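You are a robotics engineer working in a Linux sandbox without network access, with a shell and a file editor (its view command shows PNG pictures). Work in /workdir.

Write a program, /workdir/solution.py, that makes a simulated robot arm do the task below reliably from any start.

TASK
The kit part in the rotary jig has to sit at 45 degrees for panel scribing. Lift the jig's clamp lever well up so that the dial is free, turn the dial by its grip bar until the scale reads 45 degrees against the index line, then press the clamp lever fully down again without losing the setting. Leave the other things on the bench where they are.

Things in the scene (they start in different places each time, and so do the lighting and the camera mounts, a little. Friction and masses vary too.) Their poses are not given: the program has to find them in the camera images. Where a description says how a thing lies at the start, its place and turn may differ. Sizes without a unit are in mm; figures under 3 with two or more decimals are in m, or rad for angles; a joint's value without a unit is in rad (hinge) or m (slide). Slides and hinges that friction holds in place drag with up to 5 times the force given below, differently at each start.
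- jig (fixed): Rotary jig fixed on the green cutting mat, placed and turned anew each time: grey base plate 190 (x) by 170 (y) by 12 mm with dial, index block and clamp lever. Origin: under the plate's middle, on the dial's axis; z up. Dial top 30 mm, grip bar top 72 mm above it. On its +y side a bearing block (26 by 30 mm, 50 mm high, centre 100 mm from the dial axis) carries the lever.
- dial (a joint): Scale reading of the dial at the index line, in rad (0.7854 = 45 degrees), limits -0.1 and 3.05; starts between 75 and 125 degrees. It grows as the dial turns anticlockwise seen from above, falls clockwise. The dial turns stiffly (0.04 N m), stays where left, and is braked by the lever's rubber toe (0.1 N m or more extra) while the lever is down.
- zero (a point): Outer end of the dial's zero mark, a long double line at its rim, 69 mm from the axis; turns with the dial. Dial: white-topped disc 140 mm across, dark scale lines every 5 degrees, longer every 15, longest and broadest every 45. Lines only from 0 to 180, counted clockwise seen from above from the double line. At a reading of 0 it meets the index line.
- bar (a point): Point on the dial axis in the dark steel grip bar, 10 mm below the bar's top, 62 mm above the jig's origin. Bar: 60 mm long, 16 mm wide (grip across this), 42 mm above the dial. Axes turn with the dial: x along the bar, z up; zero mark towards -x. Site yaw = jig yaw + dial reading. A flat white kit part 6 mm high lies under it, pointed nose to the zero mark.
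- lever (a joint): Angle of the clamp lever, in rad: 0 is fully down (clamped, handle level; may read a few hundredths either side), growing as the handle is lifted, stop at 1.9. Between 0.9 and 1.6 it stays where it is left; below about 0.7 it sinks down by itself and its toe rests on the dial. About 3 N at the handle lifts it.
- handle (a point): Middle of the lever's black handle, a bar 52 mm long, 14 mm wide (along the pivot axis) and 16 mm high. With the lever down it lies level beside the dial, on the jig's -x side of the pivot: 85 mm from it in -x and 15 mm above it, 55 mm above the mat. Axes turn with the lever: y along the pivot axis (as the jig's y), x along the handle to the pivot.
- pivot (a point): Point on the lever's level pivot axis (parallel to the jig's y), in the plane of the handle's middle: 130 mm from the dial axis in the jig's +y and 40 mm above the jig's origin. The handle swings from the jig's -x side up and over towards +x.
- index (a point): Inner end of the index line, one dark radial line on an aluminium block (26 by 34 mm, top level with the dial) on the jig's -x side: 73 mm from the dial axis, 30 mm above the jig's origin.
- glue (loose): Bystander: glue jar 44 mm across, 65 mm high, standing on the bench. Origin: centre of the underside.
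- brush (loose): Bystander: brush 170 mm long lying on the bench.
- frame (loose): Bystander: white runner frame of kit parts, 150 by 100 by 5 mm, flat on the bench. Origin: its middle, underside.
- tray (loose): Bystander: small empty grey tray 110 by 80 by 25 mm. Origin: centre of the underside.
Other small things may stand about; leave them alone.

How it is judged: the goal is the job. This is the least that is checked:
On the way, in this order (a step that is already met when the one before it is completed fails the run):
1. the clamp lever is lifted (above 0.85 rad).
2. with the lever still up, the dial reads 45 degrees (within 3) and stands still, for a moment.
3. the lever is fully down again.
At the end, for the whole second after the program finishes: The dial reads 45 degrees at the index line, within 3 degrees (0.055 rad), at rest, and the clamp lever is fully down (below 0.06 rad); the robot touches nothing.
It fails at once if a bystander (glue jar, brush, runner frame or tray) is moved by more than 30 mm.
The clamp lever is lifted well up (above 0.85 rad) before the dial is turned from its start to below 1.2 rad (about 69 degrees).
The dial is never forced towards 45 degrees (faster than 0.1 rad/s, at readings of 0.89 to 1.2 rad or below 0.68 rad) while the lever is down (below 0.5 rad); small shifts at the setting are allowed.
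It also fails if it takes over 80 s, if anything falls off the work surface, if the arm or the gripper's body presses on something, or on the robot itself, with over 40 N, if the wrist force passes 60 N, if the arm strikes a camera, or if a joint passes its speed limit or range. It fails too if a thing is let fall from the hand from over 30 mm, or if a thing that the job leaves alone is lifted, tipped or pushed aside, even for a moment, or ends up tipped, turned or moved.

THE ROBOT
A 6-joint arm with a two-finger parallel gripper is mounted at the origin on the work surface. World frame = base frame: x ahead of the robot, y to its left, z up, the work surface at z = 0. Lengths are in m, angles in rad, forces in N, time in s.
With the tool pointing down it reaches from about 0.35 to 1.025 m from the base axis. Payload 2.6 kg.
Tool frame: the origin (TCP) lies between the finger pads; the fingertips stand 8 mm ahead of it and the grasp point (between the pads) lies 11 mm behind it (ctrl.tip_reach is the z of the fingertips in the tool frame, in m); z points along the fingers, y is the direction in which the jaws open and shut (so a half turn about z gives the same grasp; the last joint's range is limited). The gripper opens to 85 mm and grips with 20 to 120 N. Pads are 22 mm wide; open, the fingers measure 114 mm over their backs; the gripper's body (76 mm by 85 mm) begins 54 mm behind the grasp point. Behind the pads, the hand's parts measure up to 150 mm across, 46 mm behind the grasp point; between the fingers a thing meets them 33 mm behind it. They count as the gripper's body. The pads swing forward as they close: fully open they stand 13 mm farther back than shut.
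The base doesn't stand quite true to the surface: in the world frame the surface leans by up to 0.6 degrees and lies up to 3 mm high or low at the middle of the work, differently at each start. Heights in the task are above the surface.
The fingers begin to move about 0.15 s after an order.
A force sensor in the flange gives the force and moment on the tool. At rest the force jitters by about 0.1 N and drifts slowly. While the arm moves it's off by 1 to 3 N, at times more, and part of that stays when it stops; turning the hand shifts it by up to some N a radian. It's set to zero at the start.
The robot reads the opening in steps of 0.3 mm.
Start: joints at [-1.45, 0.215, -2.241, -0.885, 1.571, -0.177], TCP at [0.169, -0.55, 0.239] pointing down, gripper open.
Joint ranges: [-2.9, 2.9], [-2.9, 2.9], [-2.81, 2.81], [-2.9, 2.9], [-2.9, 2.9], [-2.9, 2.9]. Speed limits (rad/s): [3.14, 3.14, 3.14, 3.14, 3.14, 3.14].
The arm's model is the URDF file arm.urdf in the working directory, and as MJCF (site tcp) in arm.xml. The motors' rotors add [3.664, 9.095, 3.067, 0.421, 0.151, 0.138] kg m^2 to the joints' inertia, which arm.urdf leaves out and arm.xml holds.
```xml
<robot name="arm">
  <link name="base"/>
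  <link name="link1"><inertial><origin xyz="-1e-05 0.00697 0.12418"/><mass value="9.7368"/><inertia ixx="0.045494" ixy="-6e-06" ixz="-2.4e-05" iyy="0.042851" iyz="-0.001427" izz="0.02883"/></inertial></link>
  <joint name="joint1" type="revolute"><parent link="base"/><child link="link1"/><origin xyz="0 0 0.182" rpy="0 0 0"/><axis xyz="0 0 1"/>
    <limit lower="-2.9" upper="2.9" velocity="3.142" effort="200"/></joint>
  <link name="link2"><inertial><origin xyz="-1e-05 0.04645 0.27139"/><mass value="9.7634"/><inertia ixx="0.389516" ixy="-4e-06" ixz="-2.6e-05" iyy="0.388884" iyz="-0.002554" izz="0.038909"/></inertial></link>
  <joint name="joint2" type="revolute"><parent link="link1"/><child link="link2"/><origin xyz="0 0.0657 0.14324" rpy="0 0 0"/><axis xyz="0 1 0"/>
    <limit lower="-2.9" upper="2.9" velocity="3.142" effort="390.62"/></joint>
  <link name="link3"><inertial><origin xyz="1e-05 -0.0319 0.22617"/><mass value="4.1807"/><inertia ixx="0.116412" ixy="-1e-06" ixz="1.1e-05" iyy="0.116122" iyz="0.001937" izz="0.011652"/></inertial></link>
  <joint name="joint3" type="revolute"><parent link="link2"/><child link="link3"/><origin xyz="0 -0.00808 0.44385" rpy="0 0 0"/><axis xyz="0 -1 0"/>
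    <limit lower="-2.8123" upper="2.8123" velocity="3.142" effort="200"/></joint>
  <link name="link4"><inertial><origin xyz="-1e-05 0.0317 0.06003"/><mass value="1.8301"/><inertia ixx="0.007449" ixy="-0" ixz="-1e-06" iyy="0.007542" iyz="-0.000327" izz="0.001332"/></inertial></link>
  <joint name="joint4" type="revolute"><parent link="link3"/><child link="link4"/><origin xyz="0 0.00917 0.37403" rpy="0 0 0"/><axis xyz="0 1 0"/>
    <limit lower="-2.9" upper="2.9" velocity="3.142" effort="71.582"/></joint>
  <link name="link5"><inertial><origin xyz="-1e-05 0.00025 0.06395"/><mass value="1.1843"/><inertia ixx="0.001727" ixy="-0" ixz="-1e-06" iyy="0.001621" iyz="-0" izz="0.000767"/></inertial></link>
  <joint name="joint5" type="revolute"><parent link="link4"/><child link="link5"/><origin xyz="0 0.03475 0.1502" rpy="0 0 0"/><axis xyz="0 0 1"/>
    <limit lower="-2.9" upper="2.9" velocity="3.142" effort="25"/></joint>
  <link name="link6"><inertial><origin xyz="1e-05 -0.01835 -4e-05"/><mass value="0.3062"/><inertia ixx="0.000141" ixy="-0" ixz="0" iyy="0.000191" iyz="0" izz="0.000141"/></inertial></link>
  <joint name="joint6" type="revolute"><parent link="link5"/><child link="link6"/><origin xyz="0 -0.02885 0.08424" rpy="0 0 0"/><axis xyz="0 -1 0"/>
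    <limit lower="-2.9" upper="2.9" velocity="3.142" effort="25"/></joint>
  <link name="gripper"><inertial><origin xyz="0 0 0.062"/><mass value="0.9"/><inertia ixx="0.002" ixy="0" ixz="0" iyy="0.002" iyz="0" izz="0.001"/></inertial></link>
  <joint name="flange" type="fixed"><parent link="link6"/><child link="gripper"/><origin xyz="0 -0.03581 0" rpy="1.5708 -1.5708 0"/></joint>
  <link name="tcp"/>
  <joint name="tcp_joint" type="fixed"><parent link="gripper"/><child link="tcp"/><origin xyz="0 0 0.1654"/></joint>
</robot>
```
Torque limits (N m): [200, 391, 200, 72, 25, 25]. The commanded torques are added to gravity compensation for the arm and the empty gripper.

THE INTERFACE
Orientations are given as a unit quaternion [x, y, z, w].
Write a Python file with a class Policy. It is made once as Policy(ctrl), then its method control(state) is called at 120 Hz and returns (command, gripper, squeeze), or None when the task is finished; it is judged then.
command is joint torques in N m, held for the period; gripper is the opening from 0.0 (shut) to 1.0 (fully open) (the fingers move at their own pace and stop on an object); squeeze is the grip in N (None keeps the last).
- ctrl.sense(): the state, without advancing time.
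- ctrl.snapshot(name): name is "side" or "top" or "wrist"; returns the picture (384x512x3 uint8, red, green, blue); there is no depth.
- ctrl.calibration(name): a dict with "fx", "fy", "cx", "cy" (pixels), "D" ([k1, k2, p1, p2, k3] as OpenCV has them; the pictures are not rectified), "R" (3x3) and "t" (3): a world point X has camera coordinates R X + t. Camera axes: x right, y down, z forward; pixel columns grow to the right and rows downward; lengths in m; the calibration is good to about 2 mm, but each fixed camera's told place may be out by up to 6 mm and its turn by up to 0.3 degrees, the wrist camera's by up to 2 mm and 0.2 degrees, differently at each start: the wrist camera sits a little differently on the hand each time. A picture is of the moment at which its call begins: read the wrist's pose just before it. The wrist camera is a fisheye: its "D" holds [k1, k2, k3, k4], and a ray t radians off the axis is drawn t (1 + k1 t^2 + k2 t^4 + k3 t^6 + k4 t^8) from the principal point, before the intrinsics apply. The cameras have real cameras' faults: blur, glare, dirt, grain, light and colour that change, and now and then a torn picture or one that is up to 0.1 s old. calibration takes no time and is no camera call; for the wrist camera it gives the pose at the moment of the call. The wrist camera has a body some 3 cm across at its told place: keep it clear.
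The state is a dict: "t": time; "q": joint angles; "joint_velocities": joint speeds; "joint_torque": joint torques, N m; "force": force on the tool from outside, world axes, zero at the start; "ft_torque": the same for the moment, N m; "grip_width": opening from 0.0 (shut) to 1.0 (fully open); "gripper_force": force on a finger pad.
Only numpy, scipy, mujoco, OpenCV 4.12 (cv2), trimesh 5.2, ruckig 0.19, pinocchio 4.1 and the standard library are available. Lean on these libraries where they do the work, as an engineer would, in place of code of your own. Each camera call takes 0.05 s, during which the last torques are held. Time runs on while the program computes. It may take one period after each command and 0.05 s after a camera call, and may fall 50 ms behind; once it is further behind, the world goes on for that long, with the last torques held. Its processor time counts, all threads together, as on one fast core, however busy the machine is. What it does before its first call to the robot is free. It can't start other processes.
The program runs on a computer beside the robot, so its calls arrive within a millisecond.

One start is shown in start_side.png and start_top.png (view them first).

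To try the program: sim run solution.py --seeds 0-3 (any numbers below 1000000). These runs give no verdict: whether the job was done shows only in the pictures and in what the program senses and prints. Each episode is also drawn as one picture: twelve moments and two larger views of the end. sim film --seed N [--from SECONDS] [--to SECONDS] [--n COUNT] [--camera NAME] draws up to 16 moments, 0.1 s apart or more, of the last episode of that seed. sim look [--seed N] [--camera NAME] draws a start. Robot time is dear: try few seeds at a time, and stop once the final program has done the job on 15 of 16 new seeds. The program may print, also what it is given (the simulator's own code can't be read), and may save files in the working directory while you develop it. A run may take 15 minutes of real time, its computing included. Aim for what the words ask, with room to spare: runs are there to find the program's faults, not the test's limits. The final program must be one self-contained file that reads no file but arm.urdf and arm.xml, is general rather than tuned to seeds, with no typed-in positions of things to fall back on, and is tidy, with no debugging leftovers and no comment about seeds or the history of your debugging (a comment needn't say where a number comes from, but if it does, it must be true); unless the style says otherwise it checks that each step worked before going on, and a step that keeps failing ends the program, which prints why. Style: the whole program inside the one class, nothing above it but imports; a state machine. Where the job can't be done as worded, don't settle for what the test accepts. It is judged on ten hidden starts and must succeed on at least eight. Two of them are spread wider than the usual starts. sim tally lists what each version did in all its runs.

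View /workdir/start_side.png

View /workdir/start_top.png

```bash
cd /workdir; ls -la; cat arm.xml; sim --help; nproc
```

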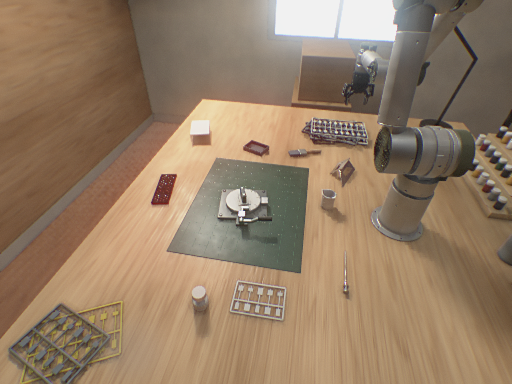

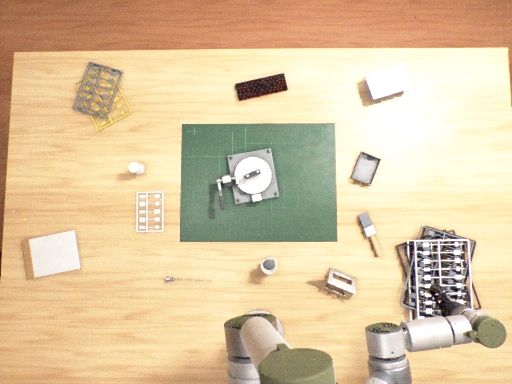

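```text
total 596
drwxr-xr-x  3 agent agent   4096 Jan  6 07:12 .
drwxr-xr-x 23 root  root    4096 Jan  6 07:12 ..
-rw-r--r--  1 agent agent   3045 Jan  1  1970 arm.urdf
-rw-r--r--  1 agent agent   2092 Jan  1  1970 arm.xml
drwxr-xr-x  2 agent agent   4096 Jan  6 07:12 pics
-rw-r--r--  1 agent agent 284680 Jan  1  1970 start_side.png
-rw-r--r--  1 agent agent 299122 Jan  1  1970 start_top.png
<mujoco model="arm">
  <compiler angle="radian" eulerseq="XYZ"/>
  <worldbody>
    <body name="link1" pos="0 0 0.182" euler="0 0 0">
      <joint name="joint1" axis="0 0 1" range="-2.9 2.9" armature="3.66"/>
      <inertial pos="-1e-05 0.00697 0.12418" mass="9.7368" fullinertia="0.045494 0.042851 0.02883 -6e-06 -2.4e-05 -0.001427"/>
      <body name="link2" pos="0 0.0657 0.14324" euler="0 0 0">
        <joint name="joint2" axis="0 1 0" range="-2.9 2.9" armature="9.1"/>
        <inertial pos="-1e-05 0.04645 0.27139" mass="9.7634" fullinertia="0.389516 0.388884 0.038909 -4e-06 -2.6e-05 -0.002554"/>
        <body name="link3" pos="0 -0.00808 0.44385" euler="0 0 0">
          <joint name="joint3" axis="0 -1 0" range="-2.8123 2.8123" armature="3.07"/>
          <inertial pos="1e-05 -0.0319 0.22617" mass="4.1807" fullinertia="0.116412 0.116122 0.011652 -1e-06 1.1e-05 0.001937"/>
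          <body name="link4" pos="0 0.00917 0.37403" euler="0 0 0">
            <joint name="joint4" axis="0 1 0" range="-2.9 2.9" armature="0.421"/>
            <inertial pos="-1e-05 0.0317 0.06003" mass="1.8301" fullinertia="0.007449 0.007542 0.001332 -0 -1e-06 -0.000327"/>
            <body name="link5" pos="0 0.03475 0.1502" euler="0 0 0">
              <joint name="joint5" axis="0 0 1" range="-2.9 2.9" armature="0.151"/>
              <inertial pos="-1e-05 0.00025 0.06395" mass="1.1843" fullinertia="0.001727 0.001621 0.000767 -0 -1e-06 -0"/>
              <body name="link6" pos="0 -0.02885 0.08424" euler="0 0 0">
                <joint name="joint6" axis="0 -1 0" range="-2.9 2.9" armature="0.138"/>
                <inertial pos="1e-05 -0.01835 -4e-05" mass="0.3062" fullinertia="0.000141 0.000191 0.000141 -0 0 0"/>
                <body name="gripper" pos="0 -0.03581 0" euler="1.5708 -1.5708 0">
                  <inertial pos="0 0 0.062" mass="0.9" diaginertia="0.002 0.002 0.001"/>
                  <site name="tcp" pos="0 0 0.1654"/>
                </body>
              </body>
            </body>
          </body>
        </body>
      </body>
    </body>
  </worldbody>
</mujoco>usage: sim [-h] {run,look,film,tally} ...

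positional arguments:
  {run,look,film,tally}

options:
  -h, --help            show this help message and exit
4
```

```bash
cd /workdir; sim run --help; sim look --help; sim film --help; for s in 1 2 3 4 5 6; do sim look --seed $s --camera top; done; ls pics; python -c "import cv2,scipy;print(cv2.__version__,scipy.__version__)"; python -c "import matplotlib"
```

```text
usage: sim run [-h] [--seeds SEEDS] [--film] program

positional arguments:
  program

options:
  -h, --help     show this help message and exit
  --seeds SEEDS
  --film
usage: sim look [-h] [--seed SEED] [--camera CAMERA]

options:
  -h, --help       show this help message and exit
  --seed SEED
  --camera CAMERA
usage: sim film [-h] [--seed SEED] [--from START] [--to STOP] [--n N]
                [--camera CAMERA]

options:
  -h, --help       show this help message and exit
  --seed SEED
  --from START
  --to STOP
  --n N
  --camera CAMERA
picture: /workdir/pics/look_1.png
picture: /workdir/pics/look_2.png
picture: /workdir/pics/look_3.png
picture: /workdir/pics/look_4.png
picture: /workdir/pics/look_5.png
picture: /workdir/pics/look_6.png
look_1.png
look_2.png
look_3.png
look_4.png
look_5.png
look_6.png
4.12.0 1.16.1
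Traceback (most recent call last):
  File "<string>", line 1, in <module>
    import matplotlib
ModuleNotFoundError: No module named 'matplotlib'
```

```bash
cd /workdir; python -c "
import cv2,numpy as np
I=[cv2.imread(f'pics/look_{i}.png') for i in range(1,7)]
print(I[0].shape)
cv2.imwrite('m.png',np.vstack([np.hstack(I[:3]),np.hstack(I[3:])]))"
```

View /workdir/m.png

```text
(384, 512, 3)
```

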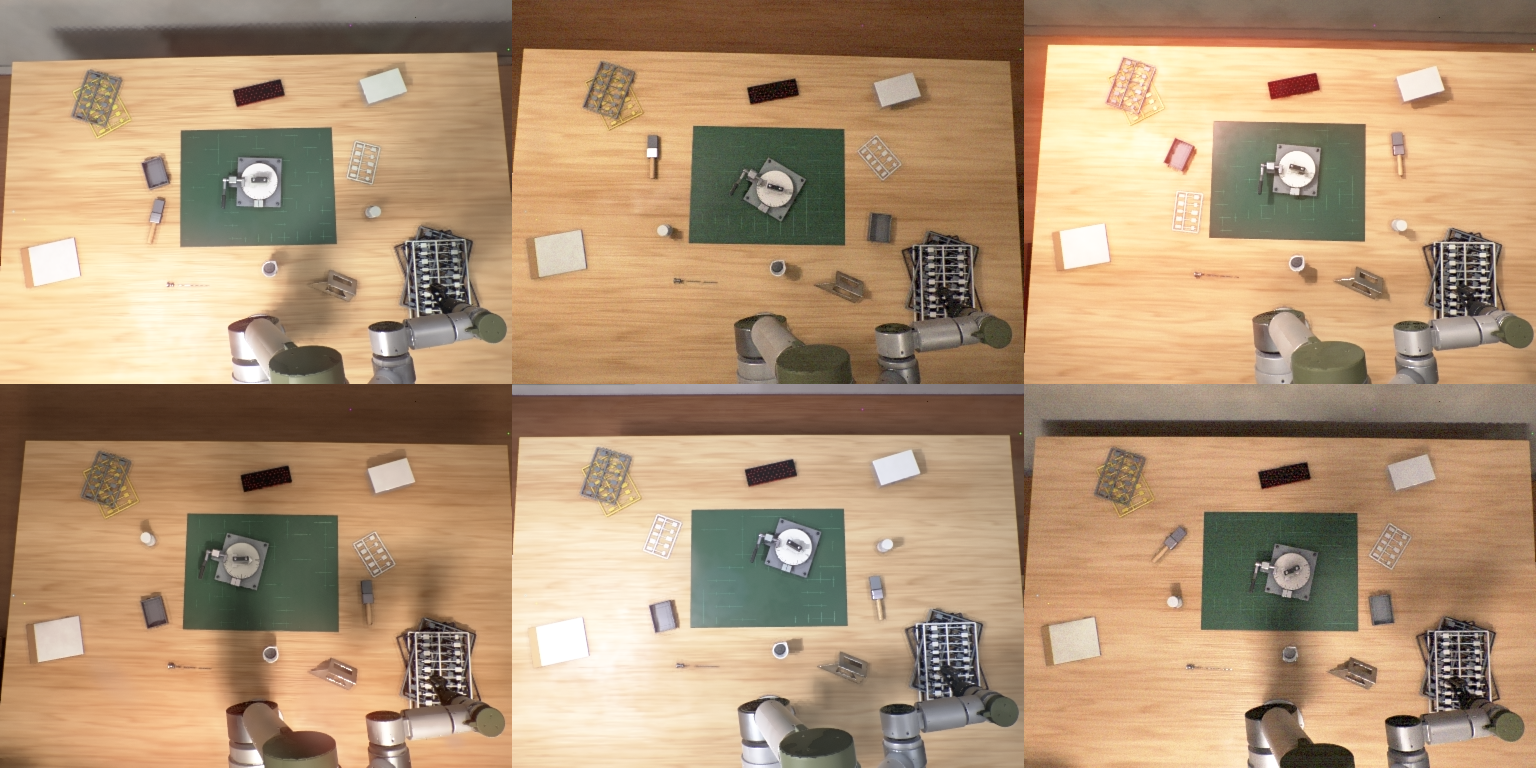

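```bash
cd /workdir; mkdir -p d; cat > probe0.py <<'E'
import numpy as np, pickle
class Policy:
    def __init__(s,c):
        s.c=c
        np.set_printoptions(precision=4,suppress=True)
        print([a for a in dir(c) if not a.startswith('_')], c.tip_reach)
        print(c.sense())
        for n in ('top','side','wrist'):
            k=c.calibration(n); print(n,k, -np.array(k['R']).T@np.array(k['t']))
        import mujoco
        m=mujoco.MjModel.from_xml_path('arm.xml');d=mujoco.MjData(m);d.qpos[:]=c.sense()['q'];mujoco.mj_forward(m,d)
        R=d.site_xmat[0].reshape(3,3);p=d.site_xpos[0]
        print(R,p); print('cam in tool',R.T@np.array(k['R']).T, R.T@(-np.array(k['R']).T@np.array(k['t'])-p))
        import cv2
        cv2.imwrite('d/w0.png',c.snapshot('wrist')[...,::-1])
    def control(s,st): return None
E
sim run probe0.py --seeds 1
```

View /workdir/d/w0.png

```text
seed 1: ran (1.35 s)
  peaks (forces smoothed over 0.04 s; joint_speed as a share of its limit): {'wrist_N': 0.79, 'joint_speed': 0.01}
  printed:
    ['IKError', 'calibration', 'sense', 'snapshot', 'tip_reach'] 0.008
    {'t': 0.0, 'q': array([-1.4495,  0.2209, -2.2465, -0.8816,  1.5708, -0.1775]), 'joint_velocities': array([-0.0002,  0.0002, -0.001 , -0.0001,  0.0012,  0.0009]), 'joint_torque': array([  0.3048, -34.6323,  21.4944,  -5.6374,   0.0197,   0.0097]), 'force': array([0., 0., 0.]), 'ft_torque': array([0.0074, 0.0049, 0.0028]), 'gripper_force': 0.0, 'grip_width': 1.0018735362997657}
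    top {'fx': 348.56, 'fy': 348.12800000000004, 'cx': 259.38800000000003, 'cy': 192.5, 'D': array([-0.0547,  0.0589, -0.0007,  0.0007, -0.0194]), 'R': array([[-0.0204, -0.9998, -0.0014],
           [-0.9951,  0.0205, -0.0963],
           [ 0.0963, -0.0006, -0.9954]]), 't': array([0.01  , 0.5444, 1.2992])} [ 0.4169 -0.0004  1.3456]
    side {'fx': 293.384, 'fy': 293.432, 'cx': 256.524, 'cy': 185.292, 'D': array([-0.0328,  0.0366, -0.0002,  0.    , -0.0126]), 'R': array([[-0.9911, -0.1331, -0.0087],
           [-0.0766,  0.6214, -0.7797],
           [ 0.1092, -0.7721, -0.6261]]), 't': array([0.5398, 0.0955, 1.136 ])} [0.4182 0.8896 0.7904]
    wrist {'fx': 170.4, 'fy': 170.48000000000002, 'cx': 255.5, 'cy': 191.5, 'D': array([-0.0129, -0.0052,  0.    ,  0.    ]), 'R': array([[-0.9556, -0.2947, -0.0025],
           [-0.2785,  0.9   ,  0.3353],
           [-0.0965,  0.3211, -0.9421]]), 't': array([0.0208, 0.4959, 0.5646])} [ 0.2125 -0.6215  0.3657]
    [[ 0.2943 -0.9557 -0.0018]
     [-0.9556 -0.2943  0.0149]
     [-0.0147 -0.0026 -0.9999]] [ 0.1688 -0.5453  0.2326]
    cam in tool [[ 0.0004 -0.9469 -0.3214]
     [ 1.      0.0003  0.0002]
     [-0.0001 -0.3214  0.9469]] [ 0.0837 -0.0198 -0.1343]
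1 run
```

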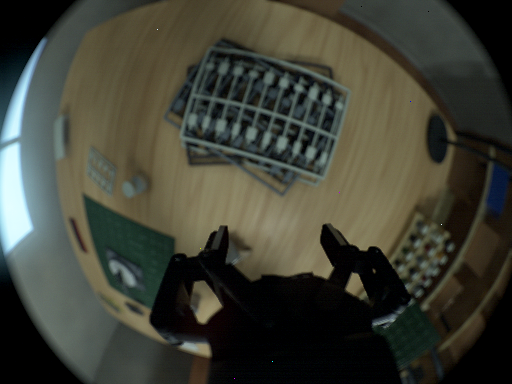

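```bash
cd /workdir; cat > probe1.py <<'E'
import numpy as np, pickle, mujoco, cv2, time
from scipy.spatial.transform import Rotation as Ro
class Policy:
    def __init__(s,c):
        s.c=c; s.m=mujoco.MjModel.from_xml_path('arm.xml'); s.d=mujoco.MjData(s.m); s.m.opt.gravity[:]=0
        s.qr=c.sense()['q'].copy(); s.vr=np.zeros(6); s.ar=np.zeros(6); s.I=np.zeros(6); s.g=s.run(); s.log=[]; s.pics=[]
    def fk(s,q):
        s.d.qpos[:]=q; mujoco.mj_kinematics(s.m,s.d); mujoco.mj_comPos(s.m,s.d)
        J=np.zeros((6,6)); mujoco.mj_jacSite(s.m,s.d,J[:3],J[3:],0)
        return s.d.site_xpos[0].copy(), s.d.site_xmat[0].reshape(3,3).copy(), J
    def ik(s,p,R,q):
        q=q.copy()
        for i in range(100):
            a,b,J=s.fk(q); e=np.r_[p-a,Ro.from_matrix(R@b.T).as_rotvec()]
            dq=np.linalg.solve(J,e); q+=dq*min(1,.3/(abs(dq).max()+1e-9))
            if abs(e).max()<1e-6: break
        return q
    def mv(s,p,yaw,T):
        R=Ro.from_euler('z',yaw).as_matrix()@np.diag([1.,-1,-1])
        q0=s.qr.copy(); q1=s.ik(np.array(p),R,q0); n=int(T*120)
        for i in range(1,n+1):
            u=i/n; s.qr=q0+(q1-q0)*(10*u**3-15*u**4+6*u**5); s.vr=(q1-q0)*30*u*u*(1-u)**2/T; s.ar=(q1-q0)*60*u*(1-u)*(1-2*u)/T/T
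            yield
        for i in range(50): yield
    def snap(s,n):
        k=s.c.calibration(n); s.pics.append((n,k,s.c.snapshot(n),s.c.sense()['q']))
        for i in range(6): yield
    def run(s):
        for n in ('top','top','side'): yield from s.snap(n)
        n,k,im,_=s.pics[0]
        g=im.astype(float); 
        gr=((g[...,1]>1.15*g[...,0])&(g[...,1]>g[...,2])).astype(np.uint8)
        gr=cv2.morphologyEx(gr,cv2.MORPH_OPEN,np.ones((5,5)))
        cs=max(cv2.findContours(gr,0,1)[0],key=cv2.contourArea); h=np.zeros_like(gr); cv2.fillPoly(h,[cv2.convexHull(cs)],1)
        b=cv2.blur(g[...,0]*h,(31,31)); v,u=np.unravel_index(b.argmax(),b.shape)
        r=k['R'].T@np.array([(u-k['cx'])/k['fx'],(v-k['cy'])/k['fy'],1]); o=-k['R'].T@k['t']; P=o+r*(0.03-o[2])/r[2]; print(P)
        x,y=P[:2]
        for p,yaw,T in (((x-.08,y,.2),0,2.5),((x-.09,y+.02,.12),0,1),((x-.13,y+.05,.12),0,1),((x,y+.09,.13),-1.57,2),((x,y-.09,.13),1.57,3)):
            yield from s.mv(p,yaw,T); yield from s.snap('wrist'); yield from s.snap('wrist')
        pickle.dump((s.pics,np.array(s.log)),open('d/p1_%d_%d.pkl'%(x*1000,y*1000),'wb'))
    def control(s,st):
        try: next(s.g)
        except StopIteration: return None
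        st=s.c.sense(); q=st['q']; v=st['joint_velocities']
        s.d.qpos[:]=q; s.d.qvel[:]=v; mujoco.mj_forward(s.m,s.d); M=np.zeros((6,6)); mujoco.mj_fullM(s.m,M,s.d.qM) if hasattr(s.d,'qM') else mujoco.mj_fullM(s.m,s.d,M)
        w=25; e=s.qr-q; s.I+=e/120
        tau=M@(s.ar+w*w*e+1.6*w*(s.vr-v)+w**3*.15*s.I)+s.d.qfrc_bias
        s.log.append(np.r_[st['t'],q,v,s.qr,s.vr,s.ar,tau,st['force'],st['ft_torque'],st['joint_torque']])
        return tau,1.0,None
E
python -c "
import mujoco;print(mujoco.__version__, mujoco.mj_fullM.__doc__)"; sim run probe1.py --seeds 2-3; ls d pics
```

```text
3.10.0 mj_fullM(m: mujoco._structs.MjModel, d: mujoco._structs.MjData, dst: typing.Annotated[numpy.typing.NDArray[numpy.float64], "[m, n]", "flags.writeable", "flags.c_contiguous"]) -> None

Convert sparse inertia matrix into full (i.e. dense) matrix.

seed 2: stopped at 0.05 s: the program stopped with an error, or used up its computing time (0.05 s)
  peaks (forces smoothed over 0.04 s; joint_speed as a share of its limit): {'wrist_N': 0.23, 'joint_speed': 0.0}
  printed:
    Traceback (most recent call last):
      File "/workdir/probe1.py", line 45, in control
        s.d.qpos[:]=q; s.d.qvel[:]=v; mujoco.mj_forward(s.m,s.d); M=np.zeros((6,6)); mujoco.mj_fullM(s.m,M,s.d.qM) if hasattr(s.d,'qM') else mujoco.mj_fullM(s.m,s.d,M)
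                                                                                     ~~~~~~~~~~~~~~~^^^^^^^^^^^^^^
    TypeError: mj_fullM(): incompatible function arguments. The following argument types are supported:
        1. (m: mujoco._structs.MjModel, d: mujoco._structs.MjData, dst: typing.Annotated[numpy.typing.NDArray[numpy.float64], "[m, n]", "flags.writeable", "flags.c_contiguous"]) -> None
    
    Invoked with: <mujoco._structs.MjModel object at 0x7f89bfda3d70>, array([[0., 0., 0., 0., 0., 0.],
           [0., 0., 0., 0., 0., 0.],
           [0., 0., 0., 0., 0., 0.],
           [0., 0., 0., 0., 0., 0.],
           [0., 0., 0., 0., 0., 0.],
           [0., 0., 0., 0., 0., 0.]]), array([ 5.26190942e+00,  1.19226358e+01, -3.67025827e-01,  4.52561483e+00,
           -7.57593819e-01, -1.55134980e-01,  5.74727309e-01, -3.44454990e-01,
            3.47321503e-01,  1.40252962e-02,  1.69028719e-01,  7.36089114e-07,
           -2.74176471e-06,  3.50545049e-06,  7.21472709e-02,  1.39191001e-01,
            5.99773034e-07, -4.74825087e-08,  3.51494560e-07,  1.06088600e-07,
           -1.18383509e-03])
seed 3: stopped at 0.05 s: the program stopped with an error, or used up its computing time (0.05 s)
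  peaks (forces smoothed over 0.04 s; joint_speed as a share of its limit): {'wrist_N': 0.23, 'joint_speed': 0.0}
  printed:
    Traceback (most recent call last):
      File "/workdir/probe1.py", line 45, in control
        s.d.qpos[:]=q; s.d.qvel[:]=v; mujoco.mj_forward(s.m,s.d); M=np.zeros((6,6)); mujoco.mj_fullM(s.m,M,s.d.qM) if hasattr(s.d,'qM') else mujoco.mj_fullM(s.m,s.d,M)
                                                                                     ~~~~~~~~~~~~~~~^^^^^^^^^^^^^^
    TypeError: mj_fullM(): incompatible function arguments. The following argument types are supported:
        1. (m: mujoco._structs.MjModel, d: mujoco._structs.MjData, dst: typing.Annotated[numpy.typing.NDArray[numpy.float64], "[m, n]", "flags.writeable", "flags.c_contiguous"]) -> None
    
    Invoked with: <mujoco._structs.MjModel object at 0x7fef0ed11570>, array([[0., 0., 0., 0., 0., 0.],
           [0., 0., 0., 0., 0., 0.],
           [0., 0., 0., 0., 0., 0.],
           [0., 0., 0., 0., 0., 0.],
           [0., 0., 0., 0., 0., 0.],
           [0., 0., 0., 0., 0., 0.]]), array([ 5.26201457e+00,  1.19227253e+01, -3.67024813e-01,  4.52561048e+00,
           -7.57636394e-01, -1.55132516e-01,  5.74727309e-01, -3.44452815e-01,
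            3.47334145e-01,  1.40238211e-02,  1.69028719e-01,  7.99283365e-07,
           -2.86904122e-06,  3.65733198e-06,  7.21495712e-02,  1.39191001e-01,
            5.99775024e-07, -4.99604270e-08,  3.53865020e-07,  1.03558176e-07,
           -1.18383524e-03])
2 run
d:
w0.png

pics:
look_1.png
look_2.png
look_3.png
look_4.png
look_5.png
look_6.png
```

```bash
cd /workdir; sed -i "s/mujoco.mj_fullM(s.m,M,s.d.qM) if hasattr(s.d,'qM') else //" probe1.py; sim run probe1.py --seeds 2-3; ls d pics
cat > v.py <<'E'
import pickle,glob,cv2,numpy as np
np.set_printoptions(precision=4,suppress=True,linewidth=170)
rows=[]
for f in sorted(glob.glob('d/p1*')):
    P,L=pickle.load(open(f,'rb'))
    W=[p[2] for p in P[3::2]]; W.append(P[2][2])
    rows+= [np.hstack(W[:3]),np.hstack(W[3:])]
    for r in L[::30]: print('%.2f'%r[0],(r[13:19]-r[1:7])*1e3,r[31:37].round(1),r[37:40].round(1))
cv2.imwrite('m.png',np.vstack(rows)[...,::-1])
E
python v.py | head -60
```

View /workdir/m.png

```text
seed 2: ran (14.18 s)
  peaks (forces smoothed over 0.04 s; joint_speed as a share of its limit): {'wrist_N': 1.05, 'joint_speed': 0.69}
  printed:
    [ 0.56864136 -0.02838325  0.03      ]
seed 3: ran (14.18 s)
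  peaks (forces smoothed over 0.04 s; joint_speed as a share of its limit): {'wrist_N': 7.04, 'joint_speed': 0.69}
  printed:
    [ 0.50373143 -0.14319455  0.03      ]
seed 2 drawn, picture: /workdir/pics/film_5_2.png
seed 3 drawn, picture: /workdir/pics/film_5_3.png
2 run
d:
p1_503_-143.pkl
p1_568_-28.pkl
w0.png

pics:
film_5_2.png
film_5_3.png
look_1.png
look_2.png
look_3.png
look_4.png
look_5.png
look_6.png
0.05 [ 0.0738 -0.1536  0.158  -0.1624  0.0471  0.017 ] [ 0.1 -1.7  0.8 -0.2  0.   0. ] [-0.2  0.  -0.3]
0.40 [ 0.7616 -0.2626 -0.1213 -0.3125  0.021  -0.2884] [ 8.9 -5.5 -1.7 -0.3  0.1 -0.1] [-0.4  0.  -0.3]
0.65 [ 1.0765 -2.2659 -2.9966 -5.9005  0.1363 -8.6197] [ 13.2 -26.4 -10.3  -3.7   0.2  -1.3] [-0.9 -0.4 -0.8]
0.90 [ 0.4352 -0.5937 -1.2349 -4.8878  0.1436 -4.1649] [ 13.8 -24.  -11.2  -4.1   0.2  -1.2] [-0.7  0.3 -1.1]
1.15 [ 0.3407 -0.1446 -0.441  -1.4231  0.0617 -1.3793] [ 13.6 -24.2 -11.4  -4.1   0.2  -1.2] [-1.2 -0.4 -0.8]
1.40 [ 0.2417 -0.0645 -0.1128 -0.458  -0.0023 -0.5462] [ 11.9 -24.1 -11.1  -4.1   0.2  -1.2] [-0.5 -0.8 -1. ]
1.65 [ 0.2283 -0.0401  0.0157 -0.1089 -0.0902 -0.1984] [ 10.1 -22.4 -10.4  -4.1   0.1  -1.2] [-1.5  0.  -0.3]
1.90 [ 0.0902  0.0115  0.0605  0.0499 -0.1124  0.0502] [  8.  -21.9  -9.7  -4.    0.1  -1.1] [-0.9 -0.5 -1.6]
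2.15 [-0.0872  0.0219  0.1331  0.1586 -0.1322  0.2547] [  6.1 -20.8  -8.5  -4.    0.1  -1.1] [-1.6  0.4 -0.2]
2.40 [-0.2113 -0.0144  0.1693  0.2235 -0.1161  0.3505] [  5.4 -20.4  -8.   -4.    0.1  -1. ] [-1.4 -0.2  0.1]
2.65 [-0.2362  0.0094  0.1007  0.2015 -0.0685  0.3567] [  6.5 -20.7  -8.7  -3.9   0.1  -1. ] [-1.4  0.1 -1. ]
2.90 [-0.1782  0.0146  0.1004  0.1855 -0.0263  0.291 ] [  8.3 -21.2  -9.1  -3.9   0.1  -1. ] [-1.5 -0.3 -0.8]
3.15 [-0.1641  0.0097  0.1196  0.1837 -0.0234  0.285 ] [  7.7 -21.   -8.9  -3.8   0.1  -1. ] [-1.4 -0.4 -0.9]
3.50 [ 0.029   2.3793 -0.104  -1.6128 -0.0234  0.4763] [  7.4  39.3 -11.3  -4.8   0.1  -0.9] [-1.6 -0.6 -1. ]
3.75 [ 0.4543  3.381  -0.2624 -2.9768 -0.0145  6.5211] [  8.5  46.9 -12.5  -5.3   0.1   0. ] [-1.4  0.3  0.3]
4.00 [ 0.0998  1.221  -0.088  -1.4895 -0.0531 13.7661] [ 8.2 20.8 -8.6 -4.6  0.1  1.1] [-0.9 -0.4 -0.4]
4.25 [-0.1363  0.0687  0.2857  1.2873 -0.0464  3.9085] [ 8.3  4.  -6.7 -3.4  0.1  1. ] [-1.4  0.2 -0.9]
4.50 [-0.1792 -0.6228  0.3844  1.9976 -0.0301  0.8966] [ 7.9 20.2 -8.5 -3.7  0.1  1.1] [-1.9 -0.2 -0.4]
4.75 [-0.2072 -0.5815  0.3691  2.0671 -0.0285  0.2241] [ 7.5 17.5 -7.8 -3.1  0.1  1.1] [-1.6 -0.2 -0.2]
5.10 [-0.148  -0.4355 -0.0939  1.4625 -0.0164  0.134 ] [  7.9  18.6 -11.3  -3.3   0.1   1.1] [-1.5 -0.2 -0.1]
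5.35 [ 0.2172  0.4833 -0.335  -2.2186 -0.0183 -0.0873] [  8.9  23.9 -11.8  -4.5   0.1   1.1] [-0.5 -0.2 -0.8]
5.60 [ 0.0893  0.2088 -0.2273 -0.7538 -0.0313 -0.1322] [ 8.4 22.1 -8.6 -4.1  0.1  1.1] [-1.1 -0.2 -0.9]
5.85 [ -0.8411  -0.1764 -26.7096  -5.4776  -0.0202  -0.102 ] [  7.7  20.1 -99.5  -3.6  -0.    1. ] [-1.5  0.1 -1. ]
6.10 [ -1.2827  -0.234  -31.831   -7.8827  -0.0244  -0.1054] [   8.1   21.6 -180.7   -3.8   -0.     1.1] [-1.6  0.  -1.2]
6.35 [ -1.3015  -0.2356 -31.7649  -7.8799  -0.0367  -0.0875] [   8.9   21.3 -269.9   -3.1   -0.1    1.1] [-1.6  0.4 -1.3]
6.70 [ -1.2577  -0.2517 -31.6887  -7.7716  -0.0096   0.3425] [   9.5   20.1 -344.9   -2.7   -0.1    1.3] [-1.6  0.1 -0.9]
6.95 [ -1.0783  -1.6333 -22.0356   3.2392   0.0032   1.1063] [   9.8    3.8 -375.2    2.9   -0.1    1.6] [-1.7 -0.1 -1.1]
7.20 [ 0.334  -4.0276 14.5308 13.285   0.0022  2.4364] [   9.9  -23.4 -276.4    4.3   -0.1    1.8] [-0.9 -0.4 -0.5]
7.45 [ 2.4826 -0.9847 77.9408 19.7469 -0.0142  2.51  ] [  9.3 -23.  -50.3   4.1   0.    1.9] [-0.9  0.3 -0.4]
7.70 [ 1.6621 -0.3684 42.4591 15.6902 -0.101   1.3546] [  7.9 -24.2   8.6   4.    0.    1.7] [-1.  -0.1 -1.4]
7.95 [ 0.4063  0.0766 11.1499  4.3498 -0.0495 -0.3624] [  8.  -21.6   7.8   4.2   0.    1.4] [-0.5  0.1 -0.2]
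8.20 [ 0.0337  0.0985  2.7831  0.9161 -0.0519 -1.9556] [  7.3 -21.5   7.3   3.9   0.    1. ] [-0.6 -0.6 -0.9]
8.45 [-0.062   0.111   0.5205 -0.0611 -0.0511 -2.6941] [  7.2 -20.5   7.6   3.9   0.    0.9] [-0.3 -0.4 -0.8]
8.70 [-0.0651  0.0266  0.0758 -0.2281 -0.0248 -2.2704] [  8.4 -22.2   9.    3.9   0.    1. ] [-0.3 -0.3 -1.2]
8.95 [-0.0425  0.0457 -0.0026 -0.2441 -0.0105 -2.2656] [  8.3 -21.6   9.    3.8   0.    0.8] [-0.5 -0.2 -1. ]
9.30 [-0.0587  0.044   0.0176 -0.2324 -0.0184 -2.358 ] [  7.7 -21.3   9.4   3.8   0.    0.5] [-0.3 -0.  -1. ]
9.55 [ -2.5142   0.3846  -0.1582   0.511   -0.0107 -16.6826] [ -8.1 -15.1   9.2   4.3  -0.2  -1.5] [-0.3 -0.5 -0.5]
9.80 [-2.0271  1.8708  0.0182 -1.0394 -0.0576 -7.0131] [-9.9  4.6  9.4  4.  -0.2 -1.7] [-0.3  0.4 -0.4]
10.05 [-0.4439  2.9738  0.2208 -1.5657 -0.0387 -3.7545] [-9.9 22.8  9.6  4.  -0.2 -1.9] [-0.2  0.8 -1.3]
10.30 [-0.1329  0.8482  0.1182 -0.4156 -0.0421 -2.7594] [-9.6 22.   9.6  4.  -0.2 -2. ] [-1.2  0.1 -0.2]
10.55 [-0.0662  0.2198  0.0643 -0.0752 -0.0396 -1.9664] [-9.6 22.4  9.3  4.  -0.2 -2.1] [-1.2  0.9 -0.6]
10.80 [ 0.0055  0.0758  0.0368 -0.0017 -0.0361 -0.9794] [-9.1 22.7  9.2  4.  -0.2 -1.9] [-2.   0.7 -0.8]
11.05 [ 0.0304 -0.0078  0.0435  0.0084 -0.0183  0.11  ] [-8.6 22.2  9.3  4.  -0.2 -1.8] [-2.1  0.2 -0.4]
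11.30 [ 0.0498 -0.006  -0.0044 -0.0323  0.0143  1.1635] [-8.1 21.9  8.8  4.  -0.2 -1.5] [-2.  -0.9 -1.5]
11.55 [ 0.0585  0.009  -0.0027 -0.0267 -0.0076  2.0273] [-7.6 22.   8.8  4.  -0.2 -1.2] [-1.9 -1.  -0.4]
11.80 [ 0.079   0.0093 -0.0395 -0.0491  0.0036  2.4539] [-7.6 22.2  8.7  3.9 -0.2 -1. ] [-2.1 -0.9 -1.1]
12.05 [ 0.0425  0.0019 -0.0184 -0.0367 -0.0038  2.3138] [-7.8 21.9  8.8  3.9 -0.2 -0.9] [-2.  -1.3 -0.9]
12.30 [ 0.0391 -0.011   0.0152 -0.0471 -0.0433  1.716 ] [-8.1 21.9  9.2  3.9 -0.2 -1. ] [-1.8 -1.  -0.9]
12.55 [ 0.0731 -0.0125 -0.0092 -0.0563 -0.0345  1.6989] [-8.2 21.9  9.1  3.9 -0.2 -0.9] [-1.8 -1.2 -0.8]
0.05 [ 0.0807 -0.1561  0.1828 -0.1711 -0.0028  0.0032] [ 0.1 -1.2  0.7 -0.1  0.  -0. ] [-0.2  0.2 -0.6]
0.40 [ 0.9743 -0.2032 -0.0606 -0.2883  0.022  -0.0405] [11.5 -4.  -1.3 -0.3  0.2 -0. ] [ 0.1 -0.2 -0.4]
0.65 [ 1.0969 -1.3746 -3.2355 -5.0814  0.1667 -2.0831] [ 14.6 -22.2 -11.   -3.1   0.2  -0.4] [-1.5 -0.2 -0. ]
0.90 [ 0.468  -0.8617 -1.4024 -5.0965  0.1627 -8.159 ] [ 16.  -23.4 -11.   -4.1   0.2  -1.2] [-0.7 -1.1 -0.1]
1.15 [ 0.4018 -0.2771 -0.387  -1.4968  0.0698 -2.7818] [ 15.3 -23.6 -11.   -4.1   0.2  -1.1] [-0.6 -1.2  0.8]
1.40 [ 0.2752 -0.0778 -0.0969 -0.4478 -0.0108 -0.7627] [ 13.3 -23.7 -11.1  -4.1   0.2  -1.1] [ 1.  -1.1 -1.6]
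1.65 [ 0.2042 -0.0019 -0.0215 -0.1118 -0.099  -0.2008] [ 10.9 -22.6 -10.5  -4.1   0.1  -1.1] [ 0.3  0.7 -0.4]
1.90 [ 0.027   0.0158  0.0951  0.0508 -0.1569 -0.006 ] [  7.8 -21.3  -9.6  -4.    0.1  -1.1] [-0.1  1.   1. ]
2.15 [-0.1604  0.0137  0.1062  0.1474 -0.1871  0.0475] [  5.3 -20.8  -8.9  -4.    0.   -1.1] [-0.3  1.4 -0.6]
2.40 [-0.2808 -0.0231  0.1148  0.2082 -0.1691  0.0819] [  4.5 -20.6  -8.6  -3.9   0.   -1.1] [-0.6  1.9 -0. ]
2.65 [-0.2669 -0.0137  0.0847  0.201  -0.1052  0.0811] [  6.2 -21.1  -8.8  -3.9   0.   -1.1] [-0.1  1.5 -0.4]
Exception ignored on flushing sys.stdout:
BrokenPipeError: [Errno 32] Broken pipe
```

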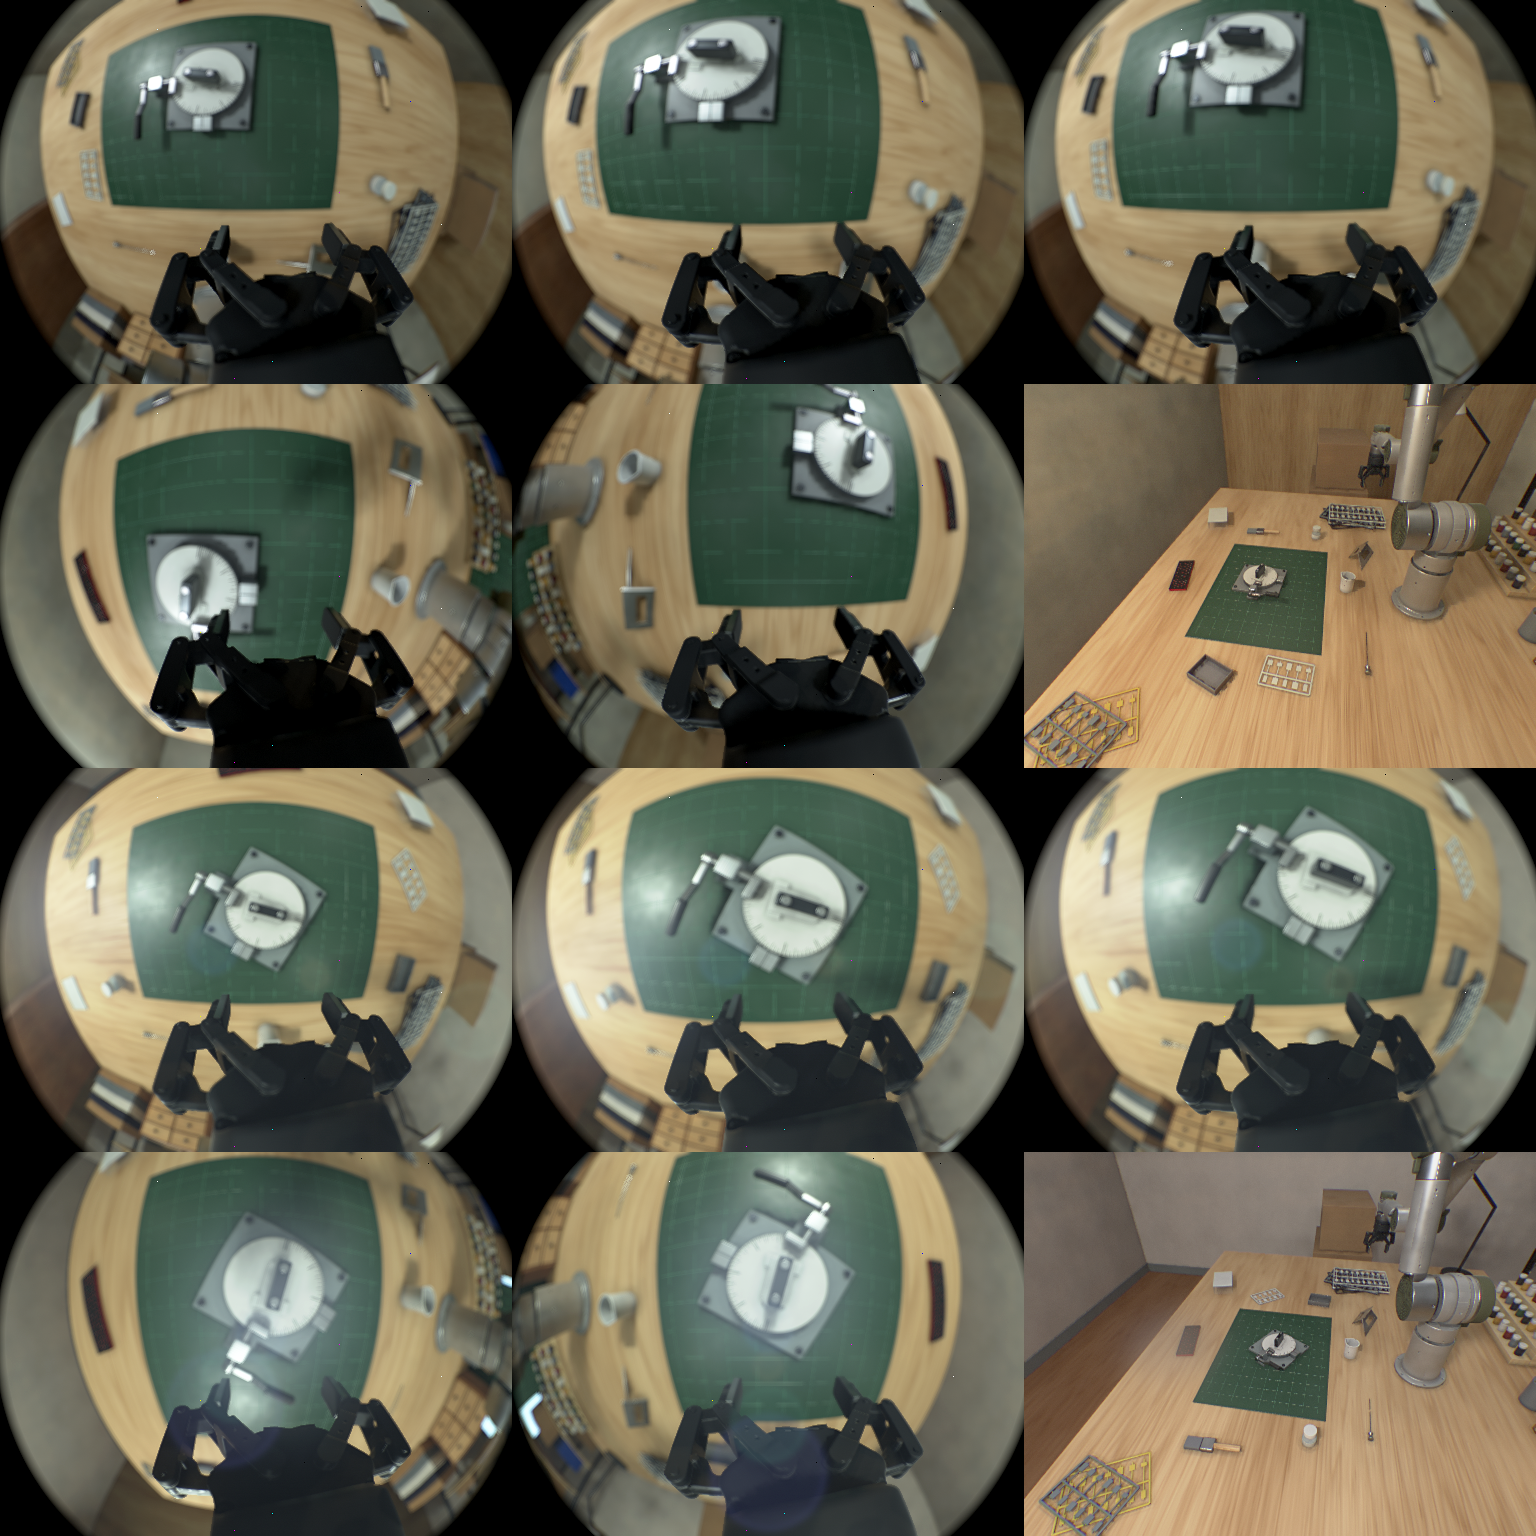

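```bash
cd /workdir; cat > v2.py <<'E'
import pickle,glob,cv2,numpy as np
np.set_printoptions(precision=3,suppress=True,linewidth=170)
def proj(k,X,fish):
    C=X@k['R'].T+k['t']; K=np.array([[k['fx'],0,k['cx']],[0,k['fy'],k['cy']],[0,0,1]])
    f=cv2.fisheye.projectPoints if fish else cv2.projectPoints
    return f(C.reshape(-1,1,3),np.zeros(3),np.zeros(3),K,np.array(k['D']))[0].reshape(X.shape[:-1]+(2,)).astype(np.float32)
P,L=pickle.load(open('d/p1_503_-143.pkl','rb'))
print(L[(L[:,0]>6)][0,1:7])
P,L=pickle.load(open('d/p1_568_-28.pkl','rb'))
out=[]
for i in (0,2,3,5,9,11):
    n,k,im,q=P[i]
    g=np.linspace(.16,-.16,640); X=np.stack(np.broadcast_arrays(.568+g[:,None],-.0+g[None,:],.03),-1)
    out.append(cv2.remap(im,proj(k,X,n=='wrist'),None,cv2.INTER_CUBIC))
cv2.imwrite('m.png',np.vstack([np.hstack(out[:3]),np.hstack(out[3:])])[...,::-1])
E
python v2.py
```

View /workdir/m.png

```text
[-0.51   0.488 -2.813 -1.754  1.571 -0.511]
```

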